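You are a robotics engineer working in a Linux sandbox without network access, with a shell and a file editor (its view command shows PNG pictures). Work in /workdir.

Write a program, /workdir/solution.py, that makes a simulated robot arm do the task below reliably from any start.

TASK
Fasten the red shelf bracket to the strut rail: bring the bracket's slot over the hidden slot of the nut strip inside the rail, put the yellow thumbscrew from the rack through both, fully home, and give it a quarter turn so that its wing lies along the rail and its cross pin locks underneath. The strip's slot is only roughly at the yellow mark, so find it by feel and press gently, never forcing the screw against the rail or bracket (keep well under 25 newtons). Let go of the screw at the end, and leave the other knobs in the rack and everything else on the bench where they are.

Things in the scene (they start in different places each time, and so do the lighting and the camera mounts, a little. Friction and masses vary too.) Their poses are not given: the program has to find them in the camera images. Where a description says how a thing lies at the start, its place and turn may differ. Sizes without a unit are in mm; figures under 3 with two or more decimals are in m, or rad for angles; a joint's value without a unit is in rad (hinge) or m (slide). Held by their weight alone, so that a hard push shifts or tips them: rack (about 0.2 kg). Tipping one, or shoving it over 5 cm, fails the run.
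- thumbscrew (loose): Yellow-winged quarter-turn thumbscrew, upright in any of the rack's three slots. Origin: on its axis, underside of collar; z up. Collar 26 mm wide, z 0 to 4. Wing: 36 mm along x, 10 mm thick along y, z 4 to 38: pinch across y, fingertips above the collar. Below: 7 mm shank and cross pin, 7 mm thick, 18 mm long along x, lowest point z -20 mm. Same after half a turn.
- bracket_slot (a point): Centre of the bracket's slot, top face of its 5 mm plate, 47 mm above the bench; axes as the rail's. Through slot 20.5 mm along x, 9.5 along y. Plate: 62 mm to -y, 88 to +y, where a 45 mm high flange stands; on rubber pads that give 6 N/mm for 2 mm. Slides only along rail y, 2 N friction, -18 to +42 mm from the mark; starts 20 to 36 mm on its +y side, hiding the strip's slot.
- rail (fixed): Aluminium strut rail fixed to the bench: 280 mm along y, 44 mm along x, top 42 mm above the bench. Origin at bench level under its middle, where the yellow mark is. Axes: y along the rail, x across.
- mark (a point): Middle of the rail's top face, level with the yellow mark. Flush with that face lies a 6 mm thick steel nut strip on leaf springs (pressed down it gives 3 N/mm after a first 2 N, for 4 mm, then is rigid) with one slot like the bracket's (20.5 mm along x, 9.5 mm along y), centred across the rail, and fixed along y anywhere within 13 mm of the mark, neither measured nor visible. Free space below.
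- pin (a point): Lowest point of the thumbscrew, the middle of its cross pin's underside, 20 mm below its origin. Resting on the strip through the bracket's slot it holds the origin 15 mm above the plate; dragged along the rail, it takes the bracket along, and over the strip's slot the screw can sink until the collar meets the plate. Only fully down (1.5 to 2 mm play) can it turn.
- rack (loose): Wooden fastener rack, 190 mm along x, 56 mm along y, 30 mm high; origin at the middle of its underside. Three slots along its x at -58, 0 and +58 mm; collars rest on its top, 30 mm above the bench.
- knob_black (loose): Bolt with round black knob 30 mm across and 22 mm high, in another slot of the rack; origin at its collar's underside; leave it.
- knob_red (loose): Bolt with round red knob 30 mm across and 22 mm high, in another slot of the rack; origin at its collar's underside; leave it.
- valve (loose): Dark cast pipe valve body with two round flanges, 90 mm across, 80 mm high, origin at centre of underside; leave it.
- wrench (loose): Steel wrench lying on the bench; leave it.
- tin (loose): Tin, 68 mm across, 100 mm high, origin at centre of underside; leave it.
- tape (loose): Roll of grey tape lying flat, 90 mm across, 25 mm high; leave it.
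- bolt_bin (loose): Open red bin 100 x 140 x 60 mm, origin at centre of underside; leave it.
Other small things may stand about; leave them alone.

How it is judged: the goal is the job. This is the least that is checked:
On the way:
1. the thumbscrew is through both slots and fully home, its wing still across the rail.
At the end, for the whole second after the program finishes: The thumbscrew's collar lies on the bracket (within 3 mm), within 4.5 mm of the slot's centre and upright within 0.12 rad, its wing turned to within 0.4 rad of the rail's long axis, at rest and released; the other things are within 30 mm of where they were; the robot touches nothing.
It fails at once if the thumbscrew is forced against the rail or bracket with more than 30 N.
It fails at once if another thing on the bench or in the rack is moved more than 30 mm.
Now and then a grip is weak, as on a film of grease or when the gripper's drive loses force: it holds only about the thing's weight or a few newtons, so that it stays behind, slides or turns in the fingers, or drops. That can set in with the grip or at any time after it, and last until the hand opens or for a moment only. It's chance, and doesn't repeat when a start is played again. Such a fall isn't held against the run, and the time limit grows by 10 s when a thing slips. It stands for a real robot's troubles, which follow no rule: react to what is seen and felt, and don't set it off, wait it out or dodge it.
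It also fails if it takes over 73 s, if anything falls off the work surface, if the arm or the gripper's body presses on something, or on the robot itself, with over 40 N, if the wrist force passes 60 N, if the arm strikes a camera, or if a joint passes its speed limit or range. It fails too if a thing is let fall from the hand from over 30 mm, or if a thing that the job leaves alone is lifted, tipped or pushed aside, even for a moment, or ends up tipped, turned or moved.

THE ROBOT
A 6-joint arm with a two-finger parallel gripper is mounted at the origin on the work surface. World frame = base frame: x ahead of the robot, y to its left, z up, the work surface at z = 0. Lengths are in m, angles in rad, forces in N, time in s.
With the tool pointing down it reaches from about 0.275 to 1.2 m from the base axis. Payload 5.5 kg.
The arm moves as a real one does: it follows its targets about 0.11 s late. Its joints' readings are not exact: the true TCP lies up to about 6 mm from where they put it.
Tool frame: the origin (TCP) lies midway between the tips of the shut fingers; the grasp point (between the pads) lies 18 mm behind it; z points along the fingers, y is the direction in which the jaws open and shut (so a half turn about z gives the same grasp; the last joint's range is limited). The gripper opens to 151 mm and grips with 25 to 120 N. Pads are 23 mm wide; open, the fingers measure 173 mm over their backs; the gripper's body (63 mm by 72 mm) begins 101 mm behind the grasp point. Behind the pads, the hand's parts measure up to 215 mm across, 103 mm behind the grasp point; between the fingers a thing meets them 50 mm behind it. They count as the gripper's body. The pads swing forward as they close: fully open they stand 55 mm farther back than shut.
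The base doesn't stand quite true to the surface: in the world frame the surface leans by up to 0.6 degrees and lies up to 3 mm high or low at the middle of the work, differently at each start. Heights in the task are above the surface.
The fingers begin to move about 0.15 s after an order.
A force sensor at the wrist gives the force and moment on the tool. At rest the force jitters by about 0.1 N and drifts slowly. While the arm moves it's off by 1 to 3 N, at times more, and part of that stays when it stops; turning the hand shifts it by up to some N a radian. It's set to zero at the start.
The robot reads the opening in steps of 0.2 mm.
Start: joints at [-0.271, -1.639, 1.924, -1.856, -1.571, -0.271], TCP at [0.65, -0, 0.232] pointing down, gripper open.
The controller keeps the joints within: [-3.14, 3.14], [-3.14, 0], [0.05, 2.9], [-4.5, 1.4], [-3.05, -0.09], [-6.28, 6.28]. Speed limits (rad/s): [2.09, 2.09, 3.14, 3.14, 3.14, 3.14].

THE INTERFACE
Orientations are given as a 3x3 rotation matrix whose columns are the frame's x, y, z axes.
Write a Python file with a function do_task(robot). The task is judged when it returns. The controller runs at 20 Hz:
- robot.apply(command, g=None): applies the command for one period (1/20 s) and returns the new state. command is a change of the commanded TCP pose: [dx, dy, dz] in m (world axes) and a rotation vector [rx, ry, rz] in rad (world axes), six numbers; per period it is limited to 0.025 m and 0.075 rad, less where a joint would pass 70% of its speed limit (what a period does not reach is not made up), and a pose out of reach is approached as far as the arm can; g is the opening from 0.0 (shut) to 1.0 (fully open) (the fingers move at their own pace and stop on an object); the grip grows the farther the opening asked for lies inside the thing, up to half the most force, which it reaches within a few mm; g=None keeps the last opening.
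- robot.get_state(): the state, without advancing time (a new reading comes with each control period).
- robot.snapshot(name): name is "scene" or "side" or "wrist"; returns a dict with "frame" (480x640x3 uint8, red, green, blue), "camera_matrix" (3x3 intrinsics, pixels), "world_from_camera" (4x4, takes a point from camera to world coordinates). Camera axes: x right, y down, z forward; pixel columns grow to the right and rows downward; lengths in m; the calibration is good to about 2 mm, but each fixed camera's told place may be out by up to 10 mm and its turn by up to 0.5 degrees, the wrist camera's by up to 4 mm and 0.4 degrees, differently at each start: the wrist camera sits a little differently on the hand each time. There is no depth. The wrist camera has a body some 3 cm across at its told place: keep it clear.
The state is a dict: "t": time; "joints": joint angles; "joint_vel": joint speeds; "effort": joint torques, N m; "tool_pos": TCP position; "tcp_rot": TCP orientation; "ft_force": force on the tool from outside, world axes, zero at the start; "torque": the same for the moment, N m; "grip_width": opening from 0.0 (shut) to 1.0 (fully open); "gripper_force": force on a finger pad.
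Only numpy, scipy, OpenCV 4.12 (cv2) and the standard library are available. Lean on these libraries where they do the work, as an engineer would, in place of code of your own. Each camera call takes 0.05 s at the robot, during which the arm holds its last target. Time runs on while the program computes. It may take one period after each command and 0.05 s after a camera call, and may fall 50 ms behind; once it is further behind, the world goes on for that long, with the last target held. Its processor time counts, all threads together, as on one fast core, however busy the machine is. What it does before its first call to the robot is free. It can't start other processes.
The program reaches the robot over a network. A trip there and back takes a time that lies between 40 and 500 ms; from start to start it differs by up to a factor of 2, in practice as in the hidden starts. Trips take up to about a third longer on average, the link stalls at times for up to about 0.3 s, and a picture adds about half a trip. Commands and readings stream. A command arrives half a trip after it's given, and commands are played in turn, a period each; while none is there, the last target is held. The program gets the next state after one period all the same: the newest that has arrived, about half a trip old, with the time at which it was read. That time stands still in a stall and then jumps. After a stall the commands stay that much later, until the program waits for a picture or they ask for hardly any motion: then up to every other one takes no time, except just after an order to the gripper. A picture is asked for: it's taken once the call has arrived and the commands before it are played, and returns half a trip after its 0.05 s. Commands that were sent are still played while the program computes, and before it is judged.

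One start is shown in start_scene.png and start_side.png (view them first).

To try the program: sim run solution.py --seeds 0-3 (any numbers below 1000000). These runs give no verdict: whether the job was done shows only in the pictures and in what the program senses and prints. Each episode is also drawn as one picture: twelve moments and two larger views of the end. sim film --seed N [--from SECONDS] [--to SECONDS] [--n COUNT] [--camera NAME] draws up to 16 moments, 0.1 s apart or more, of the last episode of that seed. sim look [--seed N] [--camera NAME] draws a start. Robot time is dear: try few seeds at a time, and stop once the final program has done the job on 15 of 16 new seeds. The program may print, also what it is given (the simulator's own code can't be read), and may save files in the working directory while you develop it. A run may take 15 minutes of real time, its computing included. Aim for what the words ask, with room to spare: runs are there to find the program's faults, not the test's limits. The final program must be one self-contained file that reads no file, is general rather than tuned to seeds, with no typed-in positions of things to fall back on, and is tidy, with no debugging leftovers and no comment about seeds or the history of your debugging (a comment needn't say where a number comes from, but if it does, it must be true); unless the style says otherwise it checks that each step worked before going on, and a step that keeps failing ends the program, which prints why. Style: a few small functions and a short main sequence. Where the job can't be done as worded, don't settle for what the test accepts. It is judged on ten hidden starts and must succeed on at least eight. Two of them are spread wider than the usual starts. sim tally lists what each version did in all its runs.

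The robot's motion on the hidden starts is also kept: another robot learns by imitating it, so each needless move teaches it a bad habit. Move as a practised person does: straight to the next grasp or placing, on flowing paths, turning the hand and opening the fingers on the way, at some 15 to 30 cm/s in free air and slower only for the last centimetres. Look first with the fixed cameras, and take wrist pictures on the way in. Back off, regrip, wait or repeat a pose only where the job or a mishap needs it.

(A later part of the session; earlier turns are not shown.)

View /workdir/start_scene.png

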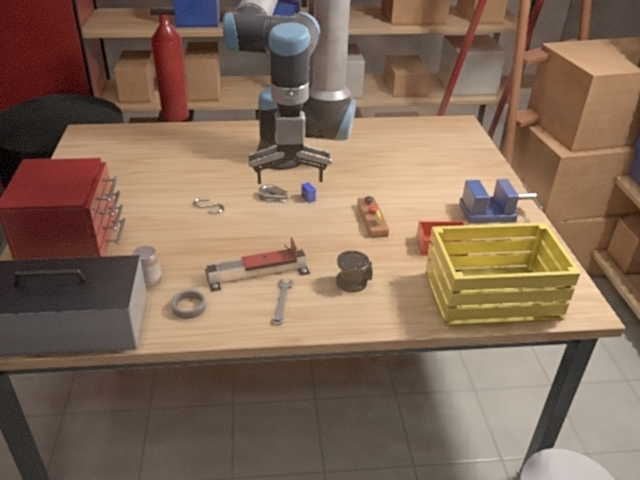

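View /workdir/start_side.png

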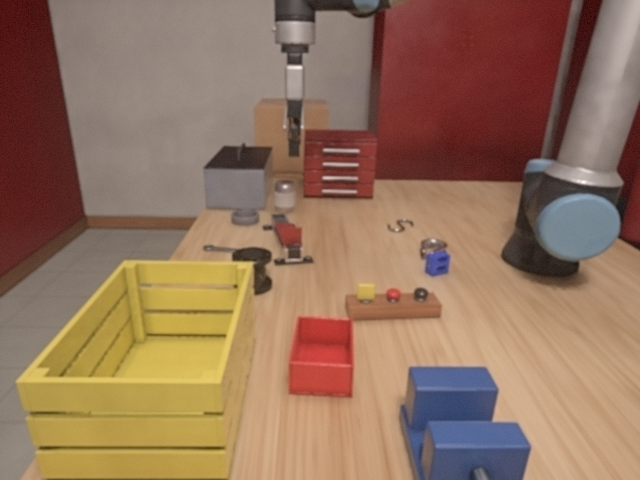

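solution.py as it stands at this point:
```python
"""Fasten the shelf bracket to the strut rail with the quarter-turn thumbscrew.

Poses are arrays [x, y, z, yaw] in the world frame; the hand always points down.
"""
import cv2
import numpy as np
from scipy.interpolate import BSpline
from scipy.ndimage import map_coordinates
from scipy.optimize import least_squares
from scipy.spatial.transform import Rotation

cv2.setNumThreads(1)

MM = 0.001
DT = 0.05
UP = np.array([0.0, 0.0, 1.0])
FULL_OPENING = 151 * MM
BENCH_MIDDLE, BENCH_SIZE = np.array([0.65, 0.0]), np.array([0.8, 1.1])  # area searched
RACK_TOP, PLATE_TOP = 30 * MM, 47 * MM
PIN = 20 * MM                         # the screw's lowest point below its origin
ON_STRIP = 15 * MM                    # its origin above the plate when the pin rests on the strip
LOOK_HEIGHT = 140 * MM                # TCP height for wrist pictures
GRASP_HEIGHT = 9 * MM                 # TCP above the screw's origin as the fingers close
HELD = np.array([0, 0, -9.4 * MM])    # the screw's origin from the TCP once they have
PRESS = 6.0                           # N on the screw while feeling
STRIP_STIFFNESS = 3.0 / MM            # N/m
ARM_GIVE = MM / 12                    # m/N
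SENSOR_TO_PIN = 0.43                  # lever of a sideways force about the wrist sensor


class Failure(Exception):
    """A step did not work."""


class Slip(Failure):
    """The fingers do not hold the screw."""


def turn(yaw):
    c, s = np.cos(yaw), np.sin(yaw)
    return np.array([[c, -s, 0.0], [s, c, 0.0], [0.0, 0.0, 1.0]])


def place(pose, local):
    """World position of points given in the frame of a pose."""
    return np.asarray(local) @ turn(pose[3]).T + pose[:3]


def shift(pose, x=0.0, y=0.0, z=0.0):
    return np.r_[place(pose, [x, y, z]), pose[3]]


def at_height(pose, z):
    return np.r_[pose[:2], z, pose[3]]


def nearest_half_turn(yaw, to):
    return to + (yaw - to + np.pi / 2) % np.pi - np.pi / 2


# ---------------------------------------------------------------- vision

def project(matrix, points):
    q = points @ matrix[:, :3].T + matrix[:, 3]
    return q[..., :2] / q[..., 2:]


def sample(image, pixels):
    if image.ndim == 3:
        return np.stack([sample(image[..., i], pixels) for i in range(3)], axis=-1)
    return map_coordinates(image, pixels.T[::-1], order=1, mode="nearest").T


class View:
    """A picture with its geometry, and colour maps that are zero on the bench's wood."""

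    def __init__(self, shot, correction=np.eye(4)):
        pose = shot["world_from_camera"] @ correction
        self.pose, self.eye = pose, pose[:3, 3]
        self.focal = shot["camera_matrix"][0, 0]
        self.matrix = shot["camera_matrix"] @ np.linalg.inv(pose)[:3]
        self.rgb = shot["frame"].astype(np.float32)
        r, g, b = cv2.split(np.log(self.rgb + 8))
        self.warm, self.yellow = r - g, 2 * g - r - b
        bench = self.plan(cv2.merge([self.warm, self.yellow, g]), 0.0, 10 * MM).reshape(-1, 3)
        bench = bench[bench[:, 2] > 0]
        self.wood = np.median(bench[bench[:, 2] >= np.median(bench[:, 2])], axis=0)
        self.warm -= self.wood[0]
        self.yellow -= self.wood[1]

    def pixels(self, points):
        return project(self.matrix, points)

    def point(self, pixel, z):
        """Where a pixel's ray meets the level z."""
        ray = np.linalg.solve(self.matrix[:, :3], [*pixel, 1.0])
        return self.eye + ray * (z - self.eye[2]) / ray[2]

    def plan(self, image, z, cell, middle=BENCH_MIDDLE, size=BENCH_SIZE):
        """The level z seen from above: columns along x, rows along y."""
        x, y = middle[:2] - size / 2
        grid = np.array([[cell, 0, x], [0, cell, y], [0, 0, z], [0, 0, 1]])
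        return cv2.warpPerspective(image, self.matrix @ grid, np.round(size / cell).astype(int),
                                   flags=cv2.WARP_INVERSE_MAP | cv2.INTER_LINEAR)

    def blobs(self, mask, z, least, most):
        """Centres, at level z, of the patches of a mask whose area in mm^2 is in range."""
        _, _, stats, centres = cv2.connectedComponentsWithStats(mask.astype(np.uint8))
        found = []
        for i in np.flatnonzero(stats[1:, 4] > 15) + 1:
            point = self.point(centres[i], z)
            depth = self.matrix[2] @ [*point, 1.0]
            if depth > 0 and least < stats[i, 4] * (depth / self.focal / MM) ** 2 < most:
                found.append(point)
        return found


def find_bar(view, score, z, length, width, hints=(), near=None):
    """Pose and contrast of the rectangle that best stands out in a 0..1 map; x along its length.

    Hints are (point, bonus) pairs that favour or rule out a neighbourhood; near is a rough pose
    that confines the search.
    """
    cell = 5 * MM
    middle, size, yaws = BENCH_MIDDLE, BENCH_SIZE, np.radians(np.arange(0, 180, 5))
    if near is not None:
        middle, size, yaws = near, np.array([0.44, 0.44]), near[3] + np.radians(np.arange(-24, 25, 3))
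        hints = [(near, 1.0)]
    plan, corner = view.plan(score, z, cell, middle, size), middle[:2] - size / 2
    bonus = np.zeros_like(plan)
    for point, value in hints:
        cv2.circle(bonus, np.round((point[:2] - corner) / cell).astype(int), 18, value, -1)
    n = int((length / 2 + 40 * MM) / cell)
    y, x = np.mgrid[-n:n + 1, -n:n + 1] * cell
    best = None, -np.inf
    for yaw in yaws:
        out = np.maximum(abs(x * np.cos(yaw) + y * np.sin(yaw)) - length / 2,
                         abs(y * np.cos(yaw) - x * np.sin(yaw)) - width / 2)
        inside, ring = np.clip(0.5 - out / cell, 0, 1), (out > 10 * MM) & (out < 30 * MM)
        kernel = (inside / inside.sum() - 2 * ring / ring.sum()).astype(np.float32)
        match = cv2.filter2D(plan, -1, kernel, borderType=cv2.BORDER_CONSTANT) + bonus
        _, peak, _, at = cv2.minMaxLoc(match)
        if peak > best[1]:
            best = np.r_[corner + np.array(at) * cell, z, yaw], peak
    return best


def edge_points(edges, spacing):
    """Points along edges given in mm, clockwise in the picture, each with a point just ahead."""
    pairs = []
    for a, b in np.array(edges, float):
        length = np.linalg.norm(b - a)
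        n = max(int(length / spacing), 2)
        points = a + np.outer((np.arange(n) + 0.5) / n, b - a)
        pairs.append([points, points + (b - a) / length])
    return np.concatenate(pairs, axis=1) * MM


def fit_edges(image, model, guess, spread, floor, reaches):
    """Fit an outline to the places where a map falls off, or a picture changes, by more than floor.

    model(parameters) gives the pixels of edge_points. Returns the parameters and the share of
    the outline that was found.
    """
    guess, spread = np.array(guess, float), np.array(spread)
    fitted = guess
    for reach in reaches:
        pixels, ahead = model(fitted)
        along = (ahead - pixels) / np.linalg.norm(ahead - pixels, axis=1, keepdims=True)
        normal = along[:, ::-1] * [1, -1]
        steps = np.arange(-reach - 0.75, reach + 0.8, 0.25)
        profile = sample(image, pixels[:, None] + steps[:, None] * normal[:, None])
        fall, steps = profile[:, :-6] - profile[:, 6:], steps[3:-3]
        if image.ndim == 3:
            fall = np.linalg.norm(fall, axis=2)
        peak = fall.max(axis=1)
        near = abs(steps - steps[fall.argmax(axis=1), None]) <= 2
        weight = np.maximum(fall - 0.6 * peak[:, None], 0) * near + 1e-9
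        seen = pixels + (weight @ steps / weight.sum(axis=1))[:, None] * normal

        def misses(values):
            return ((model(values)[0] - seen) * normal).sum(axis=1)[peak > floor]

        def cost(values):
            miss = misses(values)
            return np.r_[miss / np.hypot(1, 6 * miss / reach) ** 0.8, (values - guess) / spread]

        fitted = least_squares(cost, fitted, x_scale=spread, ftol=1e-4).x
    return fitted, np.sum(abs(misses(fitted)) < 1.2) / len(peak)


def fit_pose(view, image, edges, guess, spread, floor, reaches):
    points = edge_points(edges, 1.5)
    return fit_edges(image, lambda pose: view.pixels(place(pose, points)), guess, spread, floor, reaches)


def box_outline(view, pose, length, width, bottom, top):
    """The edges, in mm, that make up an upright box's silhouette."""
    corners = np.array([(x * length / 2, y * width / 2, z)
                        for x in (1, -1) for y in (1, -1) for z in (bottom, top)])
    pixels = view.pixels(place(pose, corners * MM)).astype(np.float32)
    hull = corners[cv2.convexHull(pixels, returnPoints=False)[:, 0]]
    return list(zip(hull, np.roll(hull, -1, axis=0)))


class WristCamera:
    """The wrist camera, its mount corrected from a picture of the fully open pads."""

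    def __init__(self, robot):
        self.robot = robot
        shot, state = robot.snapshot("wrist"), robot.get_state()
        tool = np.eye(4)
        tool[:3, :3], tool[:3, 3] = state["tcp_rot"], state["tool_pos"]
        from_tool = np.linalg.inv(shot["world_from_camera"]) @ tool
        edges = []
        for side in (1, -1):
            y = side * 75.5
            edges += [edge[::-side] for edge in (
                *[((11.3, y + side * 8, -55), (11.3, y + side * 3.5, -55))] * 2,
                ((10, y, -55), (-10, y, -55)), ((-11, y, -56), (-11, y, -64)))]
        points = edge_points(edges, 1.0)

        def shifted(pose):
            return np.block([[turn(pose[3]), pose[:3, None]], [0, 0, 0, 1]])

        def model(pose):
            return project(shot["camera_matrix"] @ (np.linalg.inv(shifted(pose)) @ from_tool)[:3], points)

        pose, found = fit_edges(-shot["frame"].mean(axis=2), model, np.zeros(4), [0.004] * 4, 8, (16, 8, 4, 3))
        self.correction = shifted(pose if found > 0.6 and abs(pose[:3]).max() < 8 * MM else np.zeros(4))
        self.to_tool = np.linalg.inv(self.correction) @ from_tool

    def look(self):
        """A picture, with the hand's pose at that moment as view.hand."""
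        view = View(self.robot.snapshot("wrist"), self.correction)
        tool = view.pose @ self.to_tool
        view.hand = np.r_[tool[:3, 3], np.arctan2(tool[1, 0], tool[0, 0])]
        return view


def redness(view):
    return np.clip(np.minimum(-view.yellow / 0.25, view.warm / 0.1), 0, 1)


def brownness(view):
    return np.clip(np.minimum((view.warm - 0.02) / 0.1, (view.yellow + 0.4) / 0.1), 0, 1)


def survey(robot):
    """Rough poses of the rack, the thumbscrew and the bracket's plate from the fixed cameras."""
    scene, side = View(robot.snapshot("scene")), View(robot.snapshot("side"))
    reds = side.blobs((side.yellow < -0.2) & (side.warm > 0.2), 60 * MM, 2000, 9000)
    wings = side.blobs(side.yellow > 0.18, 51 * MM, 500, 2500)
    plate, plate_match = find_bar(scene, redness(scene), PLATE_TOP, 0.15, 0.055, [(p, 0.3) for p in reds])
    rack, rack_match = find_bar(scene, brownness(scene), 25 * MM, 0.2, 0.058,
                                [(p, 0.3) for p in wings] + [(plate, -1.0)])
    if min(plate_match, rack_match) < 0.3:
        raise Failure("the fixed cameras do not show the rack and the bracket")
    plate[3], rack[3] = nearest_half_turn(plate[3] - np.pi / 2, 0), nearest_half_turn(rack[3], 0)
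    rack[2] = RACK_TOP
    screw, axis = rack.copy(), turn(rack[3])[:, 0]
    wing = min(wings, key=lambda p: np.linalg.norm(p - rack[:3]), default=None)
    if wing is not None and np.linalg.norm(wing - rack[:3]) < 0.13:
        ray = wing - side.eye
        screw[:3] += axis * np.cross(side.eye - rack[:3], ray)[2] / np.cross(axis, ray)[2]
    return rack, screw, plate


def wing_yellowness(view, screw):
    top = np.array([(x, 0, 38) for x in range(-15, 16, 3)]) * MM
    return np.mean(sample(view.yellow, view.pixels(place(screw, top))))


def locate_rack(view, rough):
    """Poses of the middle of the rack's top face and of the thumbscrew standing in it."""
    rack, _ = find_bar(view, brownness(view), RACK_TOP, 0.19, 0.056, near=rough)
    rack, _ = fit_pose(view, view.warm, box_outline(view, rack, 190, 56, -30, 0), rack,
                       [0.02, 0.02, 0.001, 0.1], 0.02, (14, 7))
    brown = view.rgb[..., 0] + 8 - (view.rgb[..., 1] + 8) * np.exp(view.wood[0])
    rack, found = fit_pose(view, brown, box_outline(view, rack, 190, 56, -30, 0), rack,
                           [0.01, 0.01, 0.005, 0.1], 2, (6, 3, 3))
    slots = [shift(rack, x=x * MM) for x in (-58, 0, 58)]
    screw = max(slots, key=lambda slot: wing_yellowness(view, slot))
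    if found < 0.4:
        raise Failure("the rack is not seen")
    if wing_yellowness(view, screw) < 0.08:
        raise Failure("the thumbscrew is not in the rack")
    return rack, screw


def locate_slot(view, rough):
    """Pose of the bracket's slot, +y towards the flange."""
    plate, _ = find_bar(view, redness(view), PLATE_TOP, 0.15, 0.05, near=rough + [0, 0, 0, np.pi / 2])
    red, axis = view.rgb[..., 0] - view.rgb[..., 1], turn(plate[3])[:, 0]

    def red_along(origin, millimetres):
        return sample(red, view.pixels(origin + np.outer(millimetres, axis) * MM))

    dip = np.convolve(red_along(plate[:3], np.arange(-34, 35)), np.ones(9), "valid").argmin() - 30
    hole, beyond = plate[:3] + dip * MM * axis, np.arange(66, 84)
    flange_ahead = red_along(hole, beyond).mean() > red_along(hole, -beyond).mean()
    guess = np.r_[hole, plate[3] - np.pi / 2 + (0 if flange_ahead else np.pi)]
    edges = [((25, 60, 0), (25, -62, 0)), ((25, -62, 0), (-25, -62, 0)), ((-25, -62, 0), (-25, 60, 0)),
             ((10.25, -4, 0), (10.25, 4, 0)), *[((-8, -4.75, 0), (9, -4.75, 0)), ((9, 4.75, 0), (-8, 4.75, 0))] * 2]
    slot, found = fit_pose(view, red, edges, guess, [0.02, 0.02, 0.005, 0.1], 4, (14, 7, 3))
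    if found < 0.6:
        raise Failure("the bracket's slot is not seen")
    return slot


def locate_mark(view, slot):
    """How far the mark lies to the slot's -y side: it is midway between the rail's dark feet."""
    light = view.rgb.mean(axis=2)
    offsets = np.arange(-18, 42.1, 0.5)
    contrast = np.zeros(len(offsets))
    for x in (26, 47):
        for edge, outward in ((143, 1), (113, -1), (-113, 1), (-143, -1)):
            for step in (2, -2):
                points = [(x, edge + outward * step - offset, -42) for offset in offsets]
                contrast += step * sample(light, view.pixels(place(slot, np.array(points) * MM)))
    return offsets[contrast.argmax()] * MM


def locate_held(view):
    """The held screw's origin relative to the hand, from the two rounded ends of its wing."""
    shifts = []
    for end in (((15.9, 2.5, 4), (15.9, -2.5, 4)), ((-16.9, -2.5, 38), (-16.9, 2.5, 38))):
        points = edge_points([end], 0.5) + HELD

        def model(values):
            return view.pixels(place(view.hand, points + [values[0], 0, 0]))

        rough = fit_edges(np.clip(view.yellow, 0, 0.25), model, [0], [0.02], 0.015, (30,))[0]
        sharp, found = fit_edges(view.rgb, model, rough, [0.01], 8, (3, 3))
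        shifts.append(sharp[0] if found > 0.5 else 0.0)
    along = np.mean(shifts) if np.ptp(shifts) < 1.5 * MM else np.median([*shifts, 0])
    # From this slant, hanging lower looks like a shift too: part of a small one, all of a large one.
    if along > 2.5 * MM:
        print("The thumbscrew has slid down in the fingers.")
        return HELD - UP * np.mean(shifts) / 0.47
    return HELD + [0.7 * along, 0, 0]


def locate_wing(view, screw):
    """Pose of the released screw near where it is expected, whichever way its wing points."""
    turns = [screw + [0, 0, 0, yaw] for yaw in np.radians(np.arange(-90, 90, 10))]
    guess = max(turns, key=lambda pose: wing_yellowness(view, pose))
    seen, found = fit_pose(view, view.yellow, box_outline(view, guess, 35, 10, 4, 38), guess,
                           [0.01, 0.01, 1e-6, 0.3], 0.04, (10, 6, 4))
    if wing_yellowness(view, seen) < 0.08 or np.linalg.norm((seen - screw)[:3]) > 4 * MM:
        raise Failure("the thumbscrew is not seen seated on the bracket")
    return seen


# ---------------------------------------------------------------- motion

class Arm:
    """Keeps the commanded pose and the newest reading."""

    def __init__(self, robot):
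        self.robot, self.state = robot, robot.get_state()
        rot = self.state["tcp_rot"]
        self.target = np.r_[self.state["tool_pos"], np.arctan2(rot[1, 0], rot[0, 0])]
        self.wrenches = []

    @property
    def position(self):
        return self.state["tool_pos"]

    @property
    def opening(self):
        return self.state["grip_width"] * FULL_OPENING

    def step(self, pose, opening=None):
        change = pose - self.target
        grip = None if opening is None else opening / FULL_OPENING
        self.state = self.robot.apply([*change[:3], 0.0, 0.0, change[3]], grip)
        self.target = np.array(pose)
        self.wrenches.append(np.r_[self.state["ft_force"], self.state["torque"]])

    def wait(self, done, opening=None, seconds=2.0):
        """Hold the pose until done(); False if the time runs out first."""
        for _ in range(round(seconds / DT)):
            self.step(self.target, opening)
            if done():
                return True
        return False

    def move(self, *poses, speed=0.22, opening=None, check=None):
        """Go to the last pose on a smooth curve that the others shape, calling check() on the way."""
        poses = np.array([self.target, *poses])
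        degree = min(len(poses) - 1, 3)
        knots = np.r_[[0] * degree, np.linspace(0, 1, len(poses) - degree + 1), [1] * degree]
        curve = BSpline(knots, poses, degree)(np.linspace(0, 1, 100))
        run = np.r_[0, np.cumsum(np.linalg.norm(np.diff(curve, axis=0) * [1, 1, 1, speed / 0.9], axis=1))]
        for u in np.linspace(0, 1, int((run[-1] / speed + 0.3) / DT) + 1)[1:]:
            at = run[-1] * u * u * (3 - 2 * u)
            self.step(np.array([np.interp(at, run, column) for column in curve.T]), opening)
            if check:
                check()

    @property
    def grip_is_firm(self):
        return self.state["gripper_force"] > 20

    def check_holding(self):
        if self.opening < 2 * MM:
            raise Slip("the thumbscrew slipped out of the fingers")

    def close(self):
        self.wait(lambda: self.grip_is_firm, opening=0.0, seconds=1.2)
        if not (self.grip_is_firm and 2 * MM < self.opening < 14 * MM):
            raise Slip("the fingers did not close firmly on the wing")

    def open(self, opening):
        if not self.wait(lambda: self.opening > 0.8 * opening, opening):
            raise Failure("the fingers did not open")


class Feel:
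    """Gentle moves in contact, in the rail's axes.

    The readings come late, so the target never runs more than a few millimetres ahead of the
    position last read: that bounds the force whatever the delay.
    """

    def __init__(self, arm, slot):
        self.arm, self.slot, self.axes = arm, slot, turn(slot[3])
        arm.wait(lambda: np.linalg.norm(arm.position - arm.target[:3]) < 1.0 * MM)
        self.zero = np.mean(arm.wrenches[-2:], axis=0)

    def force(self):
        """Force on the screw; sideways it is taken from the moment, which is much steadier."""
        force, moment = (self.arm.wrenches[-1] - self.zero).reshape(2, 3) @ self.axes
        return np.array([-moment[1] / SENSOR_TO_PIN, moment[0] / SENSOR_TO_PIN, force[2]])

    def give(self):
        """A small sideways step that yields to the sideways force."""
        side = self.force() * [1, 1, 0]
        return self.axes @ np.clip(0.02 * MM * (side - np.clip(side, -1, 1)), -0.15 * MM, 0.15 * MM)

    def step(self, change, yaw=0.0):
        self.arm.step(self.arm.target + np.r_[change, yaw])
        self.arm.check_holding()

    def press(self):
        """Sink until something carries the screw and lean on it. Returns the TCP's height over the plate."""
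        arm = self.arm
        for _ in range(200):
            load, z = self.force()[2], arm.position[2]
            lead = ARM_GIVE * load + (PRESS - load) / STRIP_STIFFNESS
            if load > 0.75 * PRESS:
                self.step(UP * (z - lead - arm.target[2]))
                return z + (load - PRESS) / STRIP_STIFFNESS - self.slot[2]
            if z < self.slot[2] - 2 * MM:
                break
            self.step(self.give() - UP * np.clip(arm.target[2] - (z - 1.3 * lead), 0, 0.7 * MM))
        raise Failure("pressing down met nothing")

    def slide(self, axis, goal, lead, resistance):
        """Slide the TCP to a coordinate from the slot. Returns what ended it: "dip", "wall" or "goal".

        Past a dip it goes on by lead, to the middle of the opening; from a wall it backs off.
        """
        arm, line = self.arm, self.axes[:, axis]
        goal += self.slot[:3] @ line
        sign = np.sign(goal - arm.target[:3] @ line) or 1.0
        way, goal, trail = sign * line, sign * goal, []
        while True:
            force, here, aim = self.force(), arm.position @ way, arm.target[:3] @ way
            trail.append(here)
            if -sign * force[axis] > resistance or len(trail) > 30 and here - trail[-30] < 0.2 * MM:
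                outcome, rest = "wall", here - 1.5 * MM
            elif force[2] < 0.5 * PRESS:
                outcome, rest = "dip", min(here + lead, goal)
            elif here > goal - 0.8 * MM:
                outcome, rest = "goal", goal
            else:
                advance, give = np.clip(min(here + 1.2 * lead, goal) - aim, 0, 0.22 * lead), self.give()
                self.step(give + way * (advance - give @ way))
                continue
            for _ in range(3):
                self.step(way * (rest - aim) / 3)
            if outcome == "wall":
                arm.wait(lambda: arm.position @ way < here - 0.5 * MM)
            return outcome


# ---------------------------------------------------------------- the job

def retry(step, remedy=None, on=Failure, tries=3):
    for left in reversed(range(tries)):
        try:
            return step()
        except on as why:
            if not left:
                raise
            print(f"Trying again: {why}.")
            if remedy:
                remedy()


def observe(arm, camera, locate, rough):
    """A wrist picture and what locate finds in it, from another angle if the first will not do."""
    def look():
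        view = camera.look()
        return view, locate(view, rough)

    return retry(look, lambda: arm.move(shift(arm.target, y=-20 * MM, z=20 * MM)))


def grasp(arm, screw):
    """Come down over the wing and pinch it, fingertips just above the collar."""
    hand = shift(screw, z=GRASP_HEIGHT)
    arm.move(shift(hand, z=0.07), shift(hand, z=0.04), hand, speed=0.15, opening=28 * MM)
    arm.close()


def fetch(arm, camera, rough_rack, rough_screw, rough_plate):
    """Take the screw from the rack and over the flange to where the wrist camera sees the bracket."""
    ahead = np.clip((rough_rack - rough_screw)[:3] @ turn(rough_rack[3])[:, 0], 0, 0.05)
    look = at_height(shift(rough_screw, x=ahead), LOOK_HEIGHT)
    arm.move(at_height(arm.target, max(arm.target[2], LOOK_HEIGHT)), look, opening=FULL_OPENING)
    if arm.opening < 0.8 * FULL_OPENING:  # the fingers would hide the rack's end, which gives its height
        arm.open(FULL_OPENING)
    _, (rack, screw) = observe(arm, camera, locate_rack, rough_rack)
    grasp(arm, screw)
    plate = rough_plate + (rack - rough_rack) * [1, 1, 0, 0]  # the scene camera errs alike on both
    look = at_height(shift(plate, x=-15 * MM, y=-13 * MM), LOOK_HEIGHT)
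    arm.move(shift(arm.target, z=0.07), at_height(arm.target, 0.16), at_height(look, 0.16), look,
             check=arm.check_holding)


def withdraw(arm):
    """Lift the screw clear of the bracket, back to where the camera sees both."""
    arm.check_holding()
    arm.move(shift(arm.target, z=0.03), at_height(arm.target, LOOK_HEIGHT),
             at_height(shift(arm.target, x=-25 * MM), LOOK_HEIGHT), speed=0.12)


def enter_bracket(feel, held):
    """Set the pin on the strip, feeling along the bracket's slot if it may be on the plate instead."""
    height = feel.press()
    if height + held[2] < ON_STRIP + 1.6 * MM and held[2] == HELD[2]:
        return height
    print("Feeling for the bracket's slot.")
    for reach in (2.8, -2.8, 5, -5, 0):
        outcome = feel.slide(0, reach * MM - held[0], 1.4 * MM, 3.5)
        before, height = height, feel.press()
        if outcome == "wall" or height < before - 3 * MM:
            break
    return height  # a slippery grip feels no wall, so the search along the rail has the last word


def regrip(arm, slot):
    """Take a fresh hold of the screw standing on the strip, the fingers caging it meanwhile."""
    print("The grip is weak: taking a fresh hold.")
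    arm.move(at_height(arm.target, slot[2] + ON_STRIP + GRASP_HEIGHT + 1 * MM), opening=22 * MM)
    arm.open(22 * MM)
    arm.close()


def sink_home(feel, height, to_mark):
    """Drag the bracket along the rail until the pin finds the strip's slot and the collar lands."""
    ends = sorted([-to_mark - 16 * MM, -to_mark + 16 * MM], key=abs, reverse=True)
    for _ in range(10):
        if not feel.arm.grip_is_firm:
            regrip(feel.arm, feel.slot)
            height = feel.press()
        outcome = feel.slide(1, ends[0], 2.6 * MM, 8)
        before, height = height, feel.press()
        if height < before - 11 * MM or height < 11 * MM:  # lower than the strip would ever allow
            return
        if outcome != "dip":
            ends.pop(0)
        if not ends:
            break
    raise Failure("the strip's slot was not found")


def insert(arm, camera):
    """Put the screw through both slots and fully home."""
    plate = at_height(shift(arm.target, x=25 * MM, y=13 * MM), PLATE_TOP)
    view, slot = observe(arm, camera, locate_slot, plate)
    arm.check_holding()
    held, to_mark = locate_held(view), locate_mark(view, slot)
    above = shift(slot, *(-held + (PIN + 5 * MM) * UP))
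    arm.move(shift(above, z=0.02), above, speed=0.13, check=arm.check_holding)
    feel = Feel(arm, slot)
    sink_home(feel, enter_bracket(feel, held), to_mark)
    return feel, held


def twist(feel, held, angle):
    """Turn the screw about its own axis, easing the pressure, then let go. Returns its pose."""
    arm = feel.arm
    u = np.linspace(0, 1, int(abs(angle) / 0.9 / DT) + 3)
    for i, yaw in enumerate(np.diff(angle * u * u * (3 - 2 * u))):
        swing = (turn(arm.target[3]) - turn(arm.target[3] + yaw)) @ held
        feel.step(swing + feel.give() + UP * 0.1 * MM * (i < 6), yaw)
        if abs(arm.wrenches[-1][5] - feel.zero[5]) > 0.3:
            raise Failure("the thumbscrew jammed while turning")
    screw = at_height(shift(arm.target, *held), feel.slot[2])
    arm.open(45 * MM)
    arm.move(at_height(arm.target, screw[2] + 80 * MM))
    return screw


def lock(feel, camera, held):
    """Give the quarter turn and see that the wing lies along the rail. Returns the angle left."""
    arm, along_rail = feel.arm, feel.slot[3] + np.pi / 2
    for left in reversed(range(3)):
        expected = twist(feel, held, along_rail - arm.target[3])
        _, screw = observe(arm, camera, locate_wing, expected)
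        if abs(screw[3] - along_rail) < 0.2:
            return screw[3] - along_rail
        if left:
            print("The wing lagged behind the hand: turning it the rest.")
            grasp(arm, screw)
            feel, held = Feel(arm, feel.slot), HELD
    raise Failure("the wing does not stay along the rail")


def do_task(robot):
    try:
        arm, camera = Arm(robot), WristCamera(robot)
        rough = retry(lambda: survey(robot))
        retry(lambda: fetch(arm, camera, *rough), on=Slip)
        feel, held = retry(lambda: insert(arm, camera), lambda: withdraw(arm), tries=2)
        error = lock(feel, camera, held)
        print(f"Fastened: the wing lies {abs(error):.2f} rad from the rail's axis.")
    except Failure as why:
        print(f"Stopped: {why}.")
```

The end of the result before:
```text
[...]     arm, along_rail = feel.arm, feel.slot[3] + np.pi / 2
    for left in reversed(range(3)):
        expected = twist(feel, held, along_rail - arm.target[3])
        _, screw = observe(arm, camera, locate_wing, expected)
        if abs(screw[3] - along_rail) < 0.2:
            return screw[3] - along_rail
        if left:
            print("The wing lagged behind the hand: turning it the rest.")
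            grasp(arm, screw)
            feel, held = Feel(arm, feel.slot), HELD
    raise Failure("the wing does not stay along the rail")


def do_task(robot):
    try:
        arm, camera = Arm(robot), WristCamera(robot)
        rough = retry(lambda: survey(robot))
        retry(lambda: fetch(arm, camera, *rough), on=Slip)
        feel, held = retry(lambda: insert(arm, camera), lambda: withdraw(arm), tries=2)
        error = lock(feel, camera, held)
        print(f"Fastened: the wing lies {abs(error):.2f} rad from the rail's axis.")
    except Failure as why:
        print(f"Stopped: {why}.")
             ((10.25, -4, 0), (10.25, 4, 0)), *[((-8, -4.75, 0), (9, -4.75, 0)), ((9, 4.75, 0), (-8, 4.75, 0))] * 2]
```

```bash
cd /workdir; python3 - <<'E'
s=open('work.py').read()
def rep(a,b):
    global s
    assert s.count(a)==1,a
    s=s.replace(a,b)
rep("from scipy.spatial.transform import Rotation\n","")
rep("feel.zero[5]) > 0.3:","feel.zero[5]) > 0.45:")
rep("((10.25, -4, 0), (10.25, 4, 0)), *[","((10.25, -4, 0), (10.25, 4, 0)),\n             *[")
rep('''    seen, found = fit_pose(view, view.yellow, box_outline(view, guess, 35, 10, 4, 38), guess,
                           [''','''    seen, _ = fit_pose(view, view.yellow, box_outline(view, guess, 35, 10, 4, 38), guess,
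                       [''')
rep("* 1e3, found, wing_yellowness(view, seen))","* 1e3, wing_yellowness(view, seen))")
g='''    @property
    def grip_is_firm(self):
        return self.state["gripper_force"] > 20

'''
rep(g,''); rep("    def step(self, pose, opening",g+"    def step(self, pose, opening")
rep("        edges = []\n        for side","        edges = []  # each finger's tip (counted twice, being short), then its pad's lower and rear edges\n        for side")
rep("    edges = [((25, 60, 0)","    # The plate's long sides and free end, the slot's near end, and its sides counted twice.\n    edges = [((25, 60, 0)")
open('work.py','w').write(s)
E
grep -v '# DBG' work.py > solution.py; sim run solution.py --seeds 100-105
```

```text
seed 100: ran (21.06 s, 0.05 s of it while the program computed)
  peaks (forces smoothed over 0.04 s; joint_speed as a share of its limit): {'wrist_N': 8.16, 'joint_speed': 0.41}
  printed:
    Trying again: the thumbscrew slipped out of the fingers.
    Fastened: the wing lies 0.01 rad from the rail's axis.
seed 101: ran (16.57 s, 0.09 s of it while the program computed)
  peaks (forces smoothed over 0.04 s; joint_speed as a share of its limit): {'wrist_N': 8.7, 'joint_speed': 0.41}
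  printed:
    Fastened: the wing lies 0.02 rad from the rail's axis.
seed 102: ran (21.62 s, 0.05 s of it while the program computed)
  peaks (forces smoothed over 0.04 s; joint_speed as a share of its limit): {'wrist_N': 8.54, 'joint_speed': 0.41}
  printed:
    Trying again: the thumbscrew slipped out of the fingers.
    Fastened: the wing lies 0.05 rad from the rail's axis.
seed 103: ran (19.02 s)
  peaks (forces smoothed over 0.04 s; joint_speed as a share of its limit): {'wrist_N': 8.16, 'joint_speed': 0.41}
  printed:
    Fastened: the wing lies 0.01 rad from the rail's axis.
seed 104: ran (15.81 s, 0.08 s of it while the program computed)
  peaks (forces smoothed over 0.04 s; joint_speed as a share of its limit): {'wrist_N': 9.57, 'joint_speed': 0.41}
  printed:
    Fastened: the wing lies 0.04 rad from the rail's axis.
seed 105: ran (17.72 s, 0.12 s of it while the program computed)
  peaks (forces smoothed over 0.04 s; joint_speed as a share of its limit): {'wrist_N': 8.73, 'joint_speed': 0.41}
  printed:
    Fastened: the wing lies 0.01 rad from the rail's axis.
seed 100 drawn, picture: /workdir/pics/film_39_100.png
seed 101 drawn, picture: /workdir/pics/film_39_101.png
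seed 102 drawn, picture: /workdir/pics/film_39_102.png
seed 103 drawn, picture: /workdir/pics/film_39_103.png
seed 104 drawn, picture: /workdir/pics/film_39_104.png
seed 105 drawn, picture: /workdir/pics/film_39_105.png
6 run
```

```bash
cd /workdir; cat > ends.py <<'E'
import cv2,sys,glob,numpy as np,os
ims=[]
for s in sys.argv[1:]:
    f=max(glob.glob(f'pics/film_*_{s}.png'),key=os.path.getmtime); im=cv2.imread(f)[675:].copy()
    im=cv2.resize(im,None,fx=.8,fy=.8,interpolation=cv2.INTER_AREA); cv2.putText(im,s,(10,50),0,1,(255,0,0),2); ims.append(im)
if len(ims)%2: ims.append(ims[0]*0)
cv2.imwrite('m0.png',np.vstack([np.hstack(ims[i:i+2]) for i in range(0,len(ims),2)]))
E
python3 ends.py 100 101 102 103 104 105; sim film --seed 100 --from 3.5 --to 9.5 --n 16 --camera side; sim tally | tail -3
```

View /workdir/m0.png

```text
picture: /workdir/pics/part_2_100.png
version 13, dev.py: 1 runs, on seeds 17; peak wrist force 9 N, highest fall 0 mm, largest shift of a thing to be left alone 0 mm
version 14, dev.py: 1 runs, on seeds 18; peak wrist force 11 N, highest fall 0 mm, largest shift of a thing to be left alone 0 mm
version 15, solution.py as it stands: 6 runs, on seeds 100-105; peak wrist force 10 N, highest fall 0 mm, largest shift of a thing to be left alone 0 mm
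```

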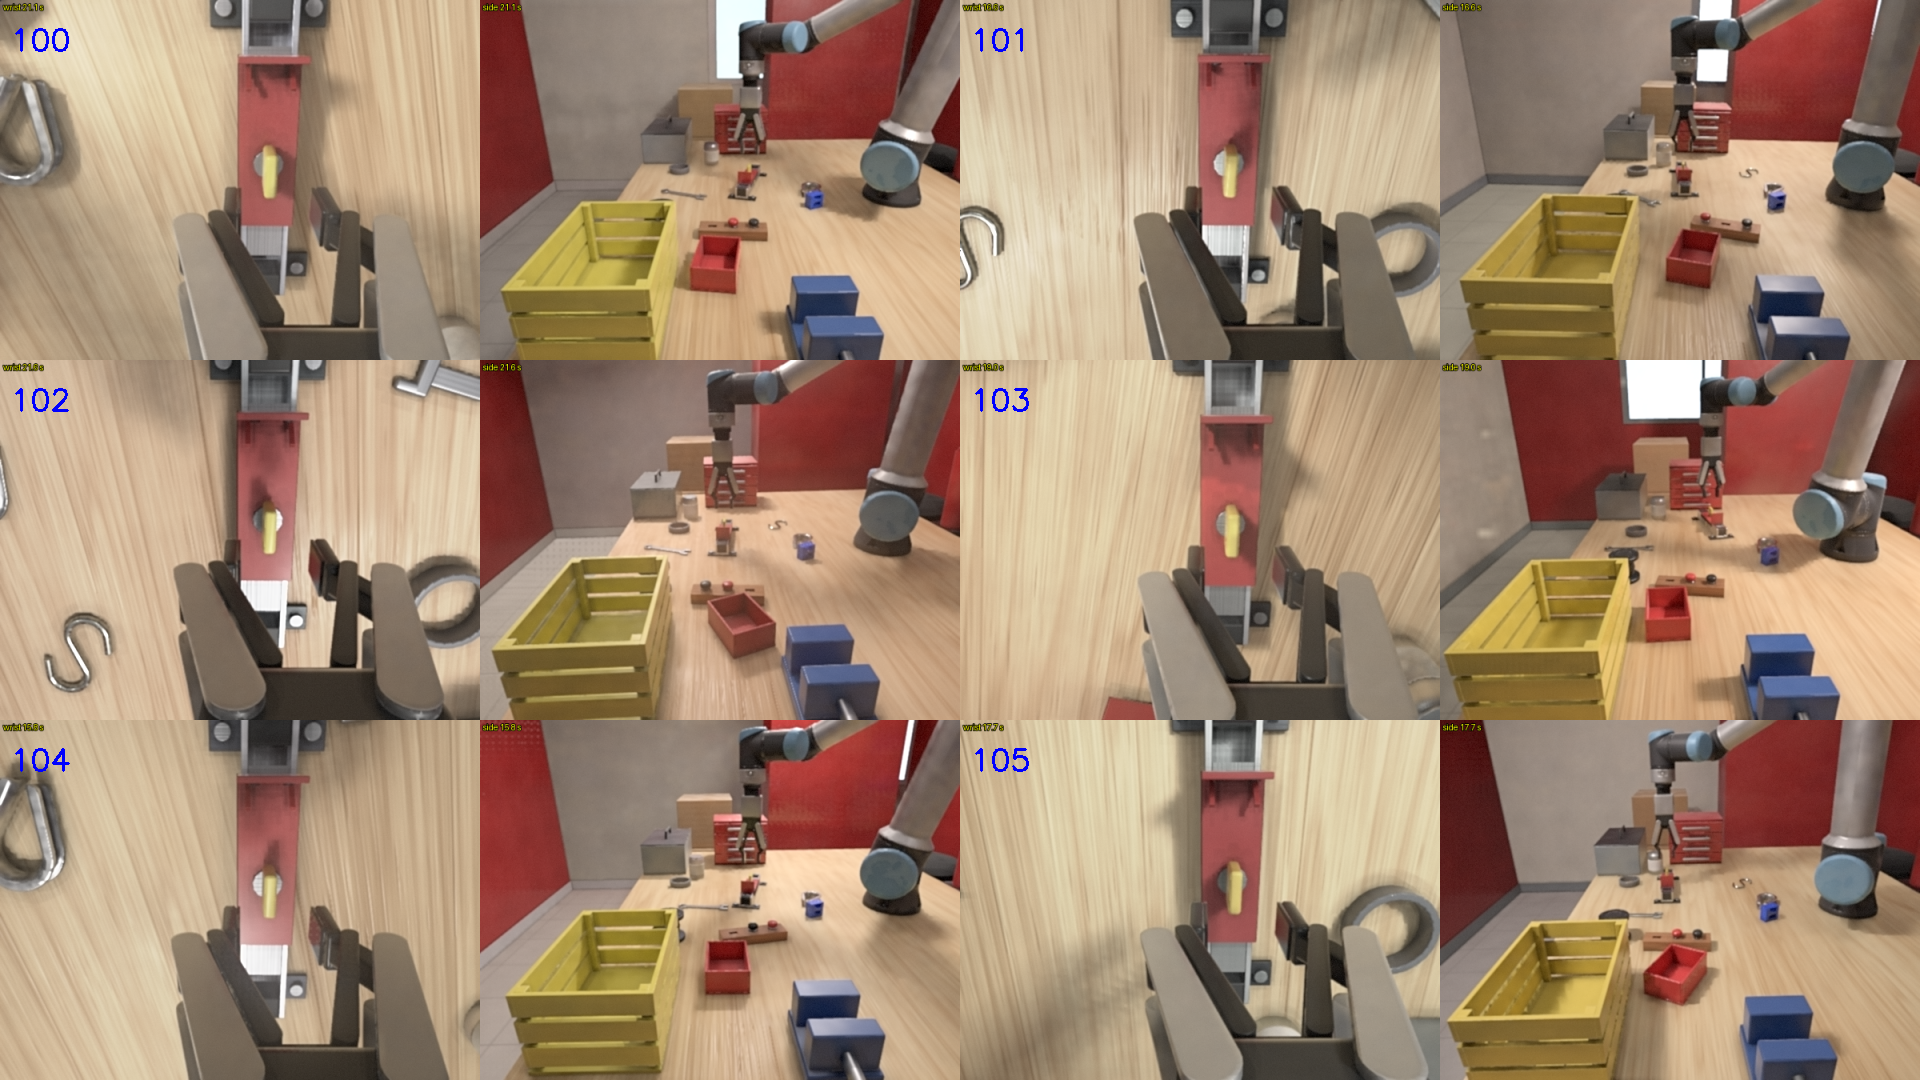

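```bash
cd /workdir; sim run solution.py --seeds 106-110 | grep -v drawn;  sim run solution.py --seeds 111-115 | grep -v drawn; python3 ends.py $(seq 106 115); sim tally | tail -1
```

View /workdir/m0.png

```text
seed 106: ran (17.9 s, 0.14 s of it while the program computed)
  peaks (forces smoothed over 0.04 s; joint_speed as a share of its limit): {'wrist_N': 8.69, 'joint_speed': 0.41}
  printed:
    Fastened: the wing lies 0.00 rad from the rail's axis.
seed 107: ran (28.04 s, 0.05 s of it while the program computed)
  peaks (forces smoothed over 0.04 s; joint_speed as a share of its limit): {'wrist_N': 8.98, 'joint_speed': 0.41}
  printed:
    Trying again: the thumbscrew slipped out of the fingers.
    The thumbscrew has slid down in the fingers.
    Feeling for the bracket's slot.
    Fastened: the wing lies 0.01 rad from the rail's axis.
seed 108: ran (17.55 s, 0.06 s of it while the program computed)
  peaks (forces smoothed over 0.04 s; joint_speed as a share of its limit): {'wrist_N': 8.35, 'joint_speed': 0.41}
  printed:
    Fastened: the wing lies 0.00 rad from the rail's axis.
seed 109: ran (18.01 s, 0.07 s of it while the program computed)
  peaks (forces smoothed over 0.04 s; joint_speed as a share of its limit): {'wrist_N': 7.98, 'joint_speed': 0.41}
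  printed:
    Fastened: the wing lies 0.00 rad from the rail's axis.
seed 110: ran (19.85 s, 0.08 s of it while the program computed)
  peaks (forces smoothed over 0.04 s; joint_speed as a share of its limit): {'wrist_N': 9.65, 'joint_speed': 0.41}
  printed:
    Trying again: the thumbscrew slipped out of the fingers.
    Fastened: the wing lies 0.07 rad from the rail's axis.
5 run
seed 111: ran (19.62 s, 0.12 s of it while the program computed)
  peaks (forces smoothed over 0.04 s; joint_speed as a share of its limit): {'wrist_N': 9.04, 'joint_speed': 0.41}
  printed:
    The grip is weak: taking a fresh hold.
    Fastened: the wing lies 0.01 rad from the rail's axis.
seed 112: ran (20.29 s, 0.12 s of it while the program computed)
  peaks (forces smoothed over 0.04 s; joint_speed as a share of its limit): {'wrist_N': 8.84, 'joint_speed': 0.41}
  printed:
    Trying again: the thumbscrew slipped out of the fingers.
    Fastened: the wing lies 0.01 rad from the rail's axis.
seed 113: ran (15.37 s, 0.11 s of it while the program computed)
  peaks (forces smoothed over 0.04 s; joint_speed as a share of its limit): {'wrist_N': 9.62, 'joint_speed': 0.41}
  printed:
    Fastened: the wing lies 0.01 rad from the rail's axis.
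seed 114: ran (17.47 s, 0.19 s of it while the program computed)
  peaks (forces smoothed over 0.04 s; joint_speed as a share of its limit): {'wrist_N': 9.09, 'joint_speed': 0.41}
  printed:
    Fastened: the wing lies 0.02 rad from the rail's axis.
seed 115: ran (17.91 s, 0.13 s of it while the program computed)
  peaks (forces smoothed over 0.04 s; joint_speed as a share of its limit): {'wrist_N': 7.64, 'joint_speed': 0.41}
  printed:
    Fastened: the wing lies 0.00 rad from the rail's axis.
5 run
version 15, solution.py as it stands: 16 runs, on seeds 100-115; peak wrist force 10 N, highest fall 0 mm, largest shift of a thing to be left alone 0 mm
```

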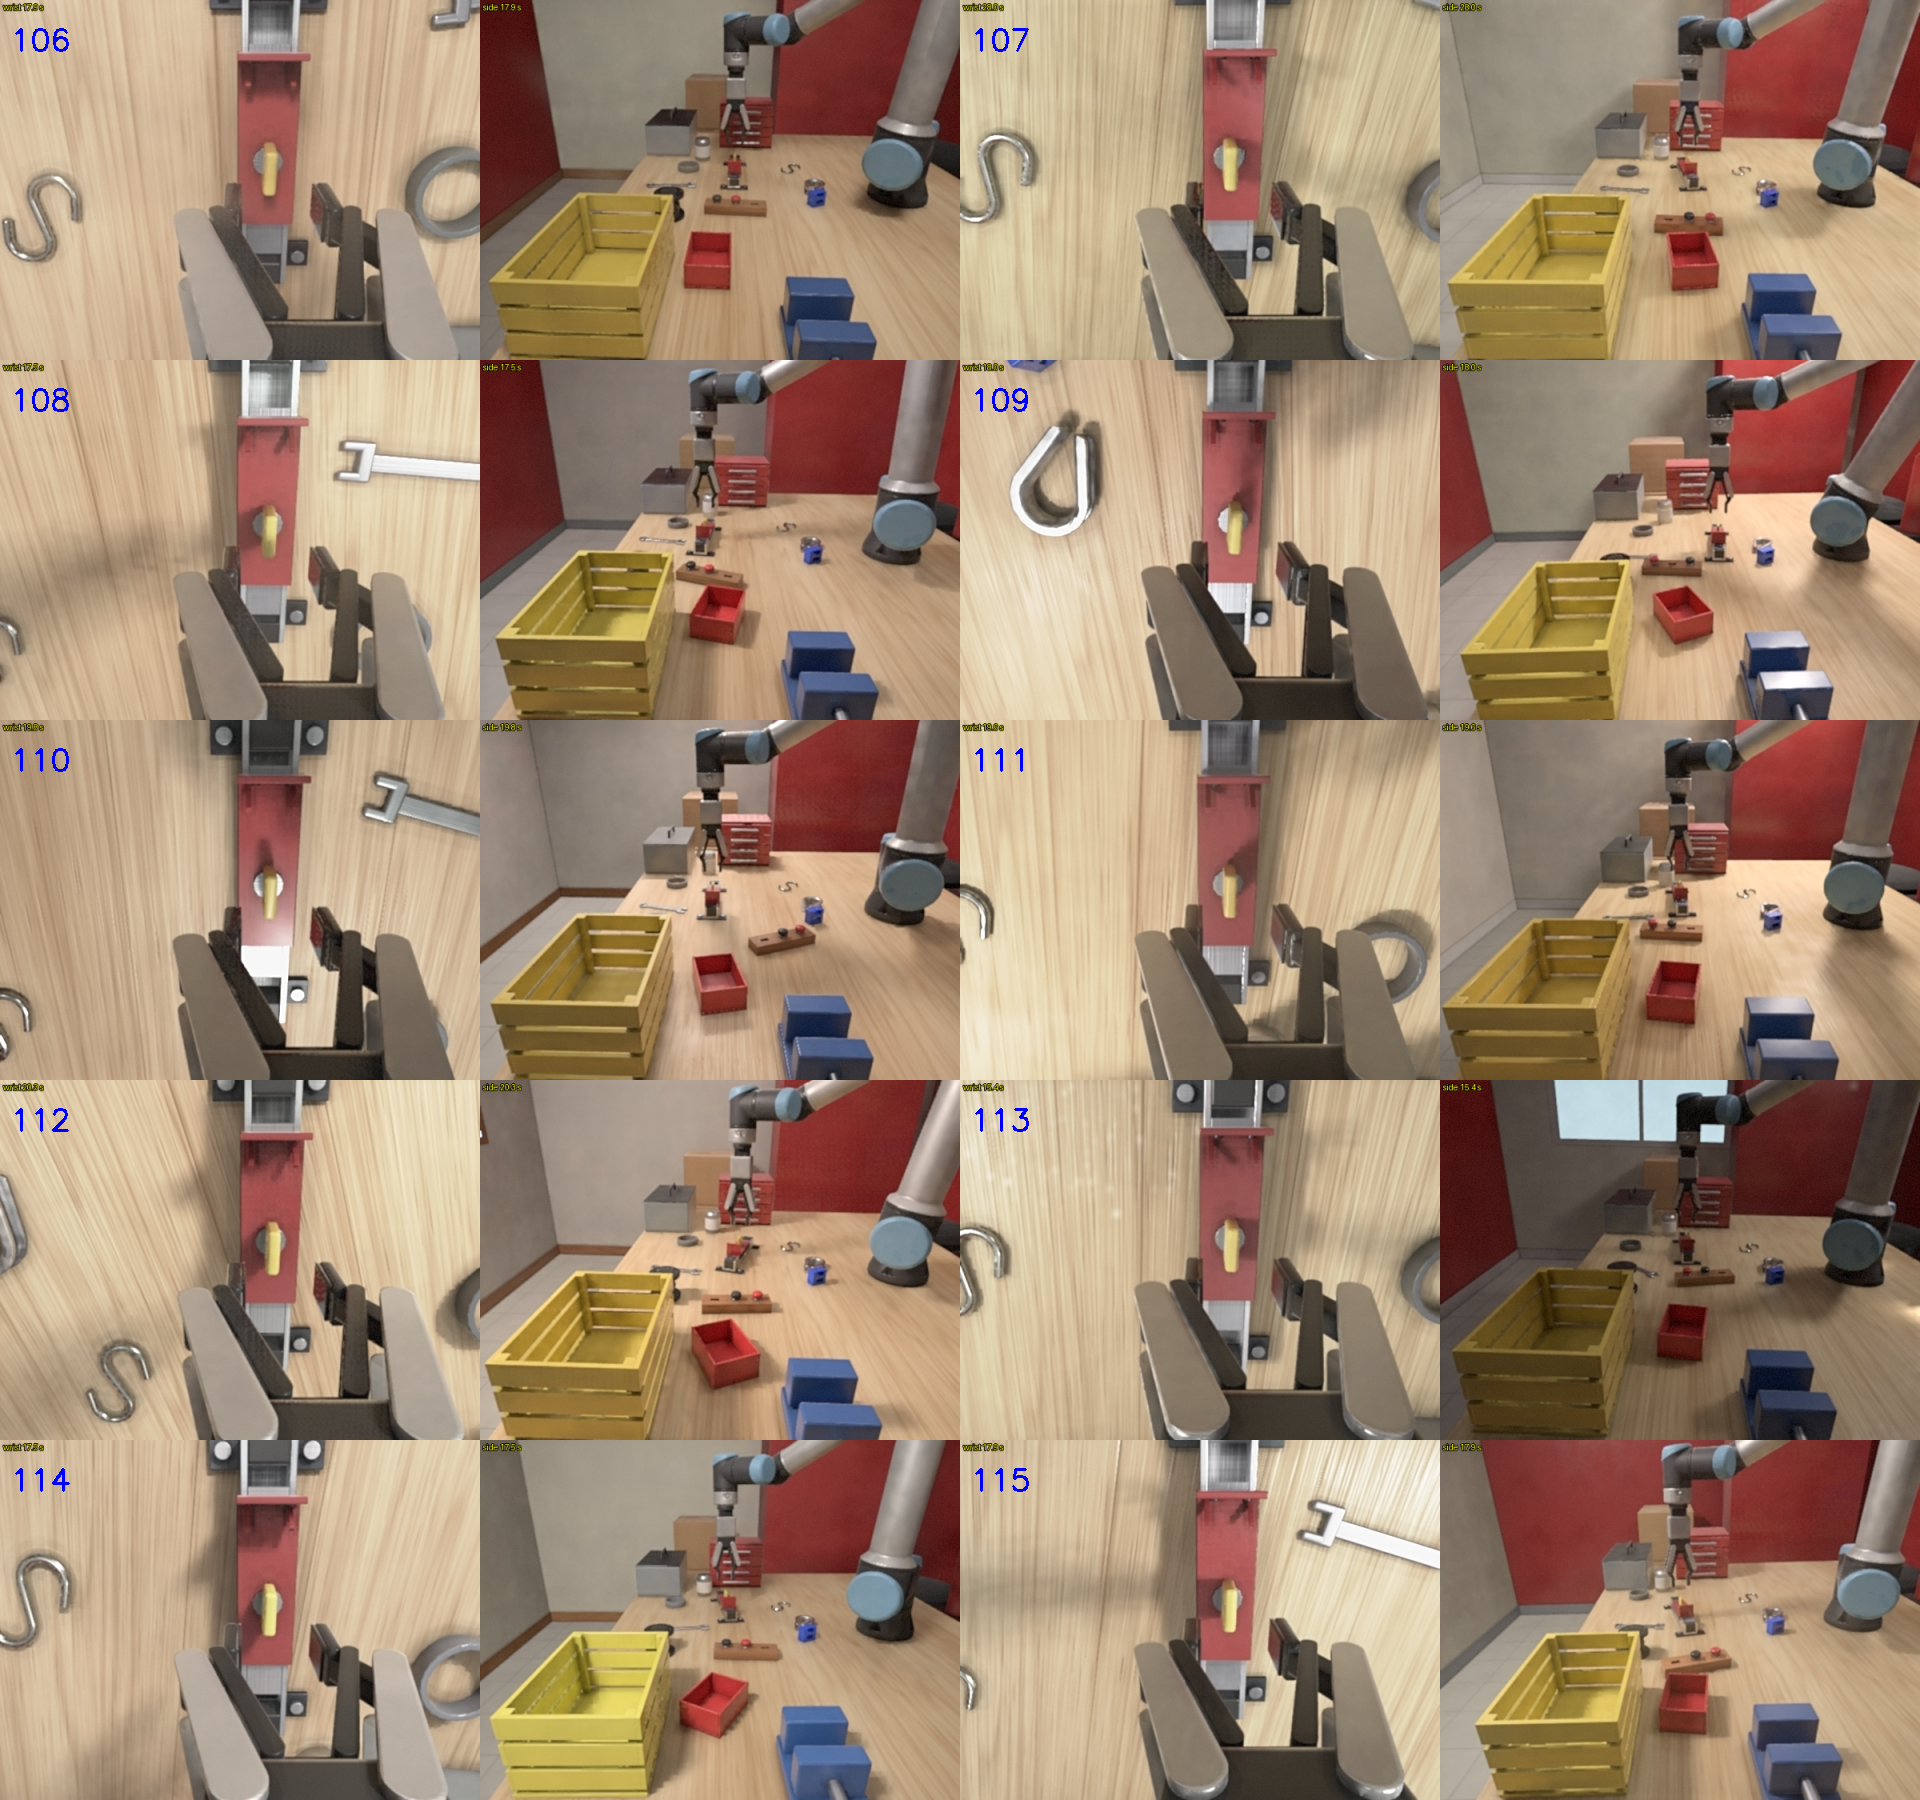

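```bash
cd /workdir; sim film --seed 112 --from 3.2 --to 6.2 --n 16 --camera wrist; cp $(ls -t pics/part_* | head -1) m1.png; grep -n "DBG\|OFFSET\|seed\|open(" solution.py; wc -l solution.py
```

View /workdir/m1.png

```text
picture: /workdir/pics/part_3_112.png
416:    def open(self, opening):
526:        arm.open(FULL_OPENING)
560:    arm.open(22 * MM)
605:    arm.open(45 * MM)
634 solution.py
```

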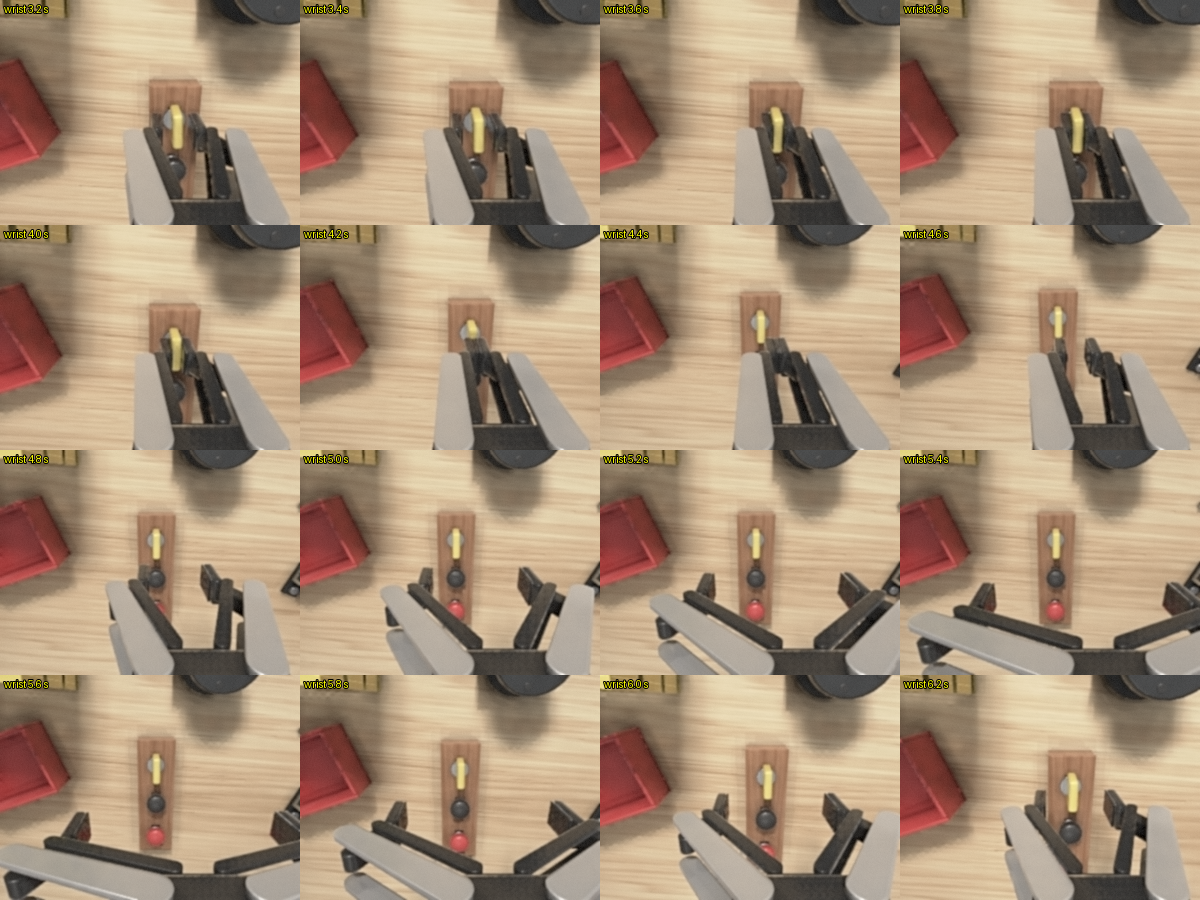

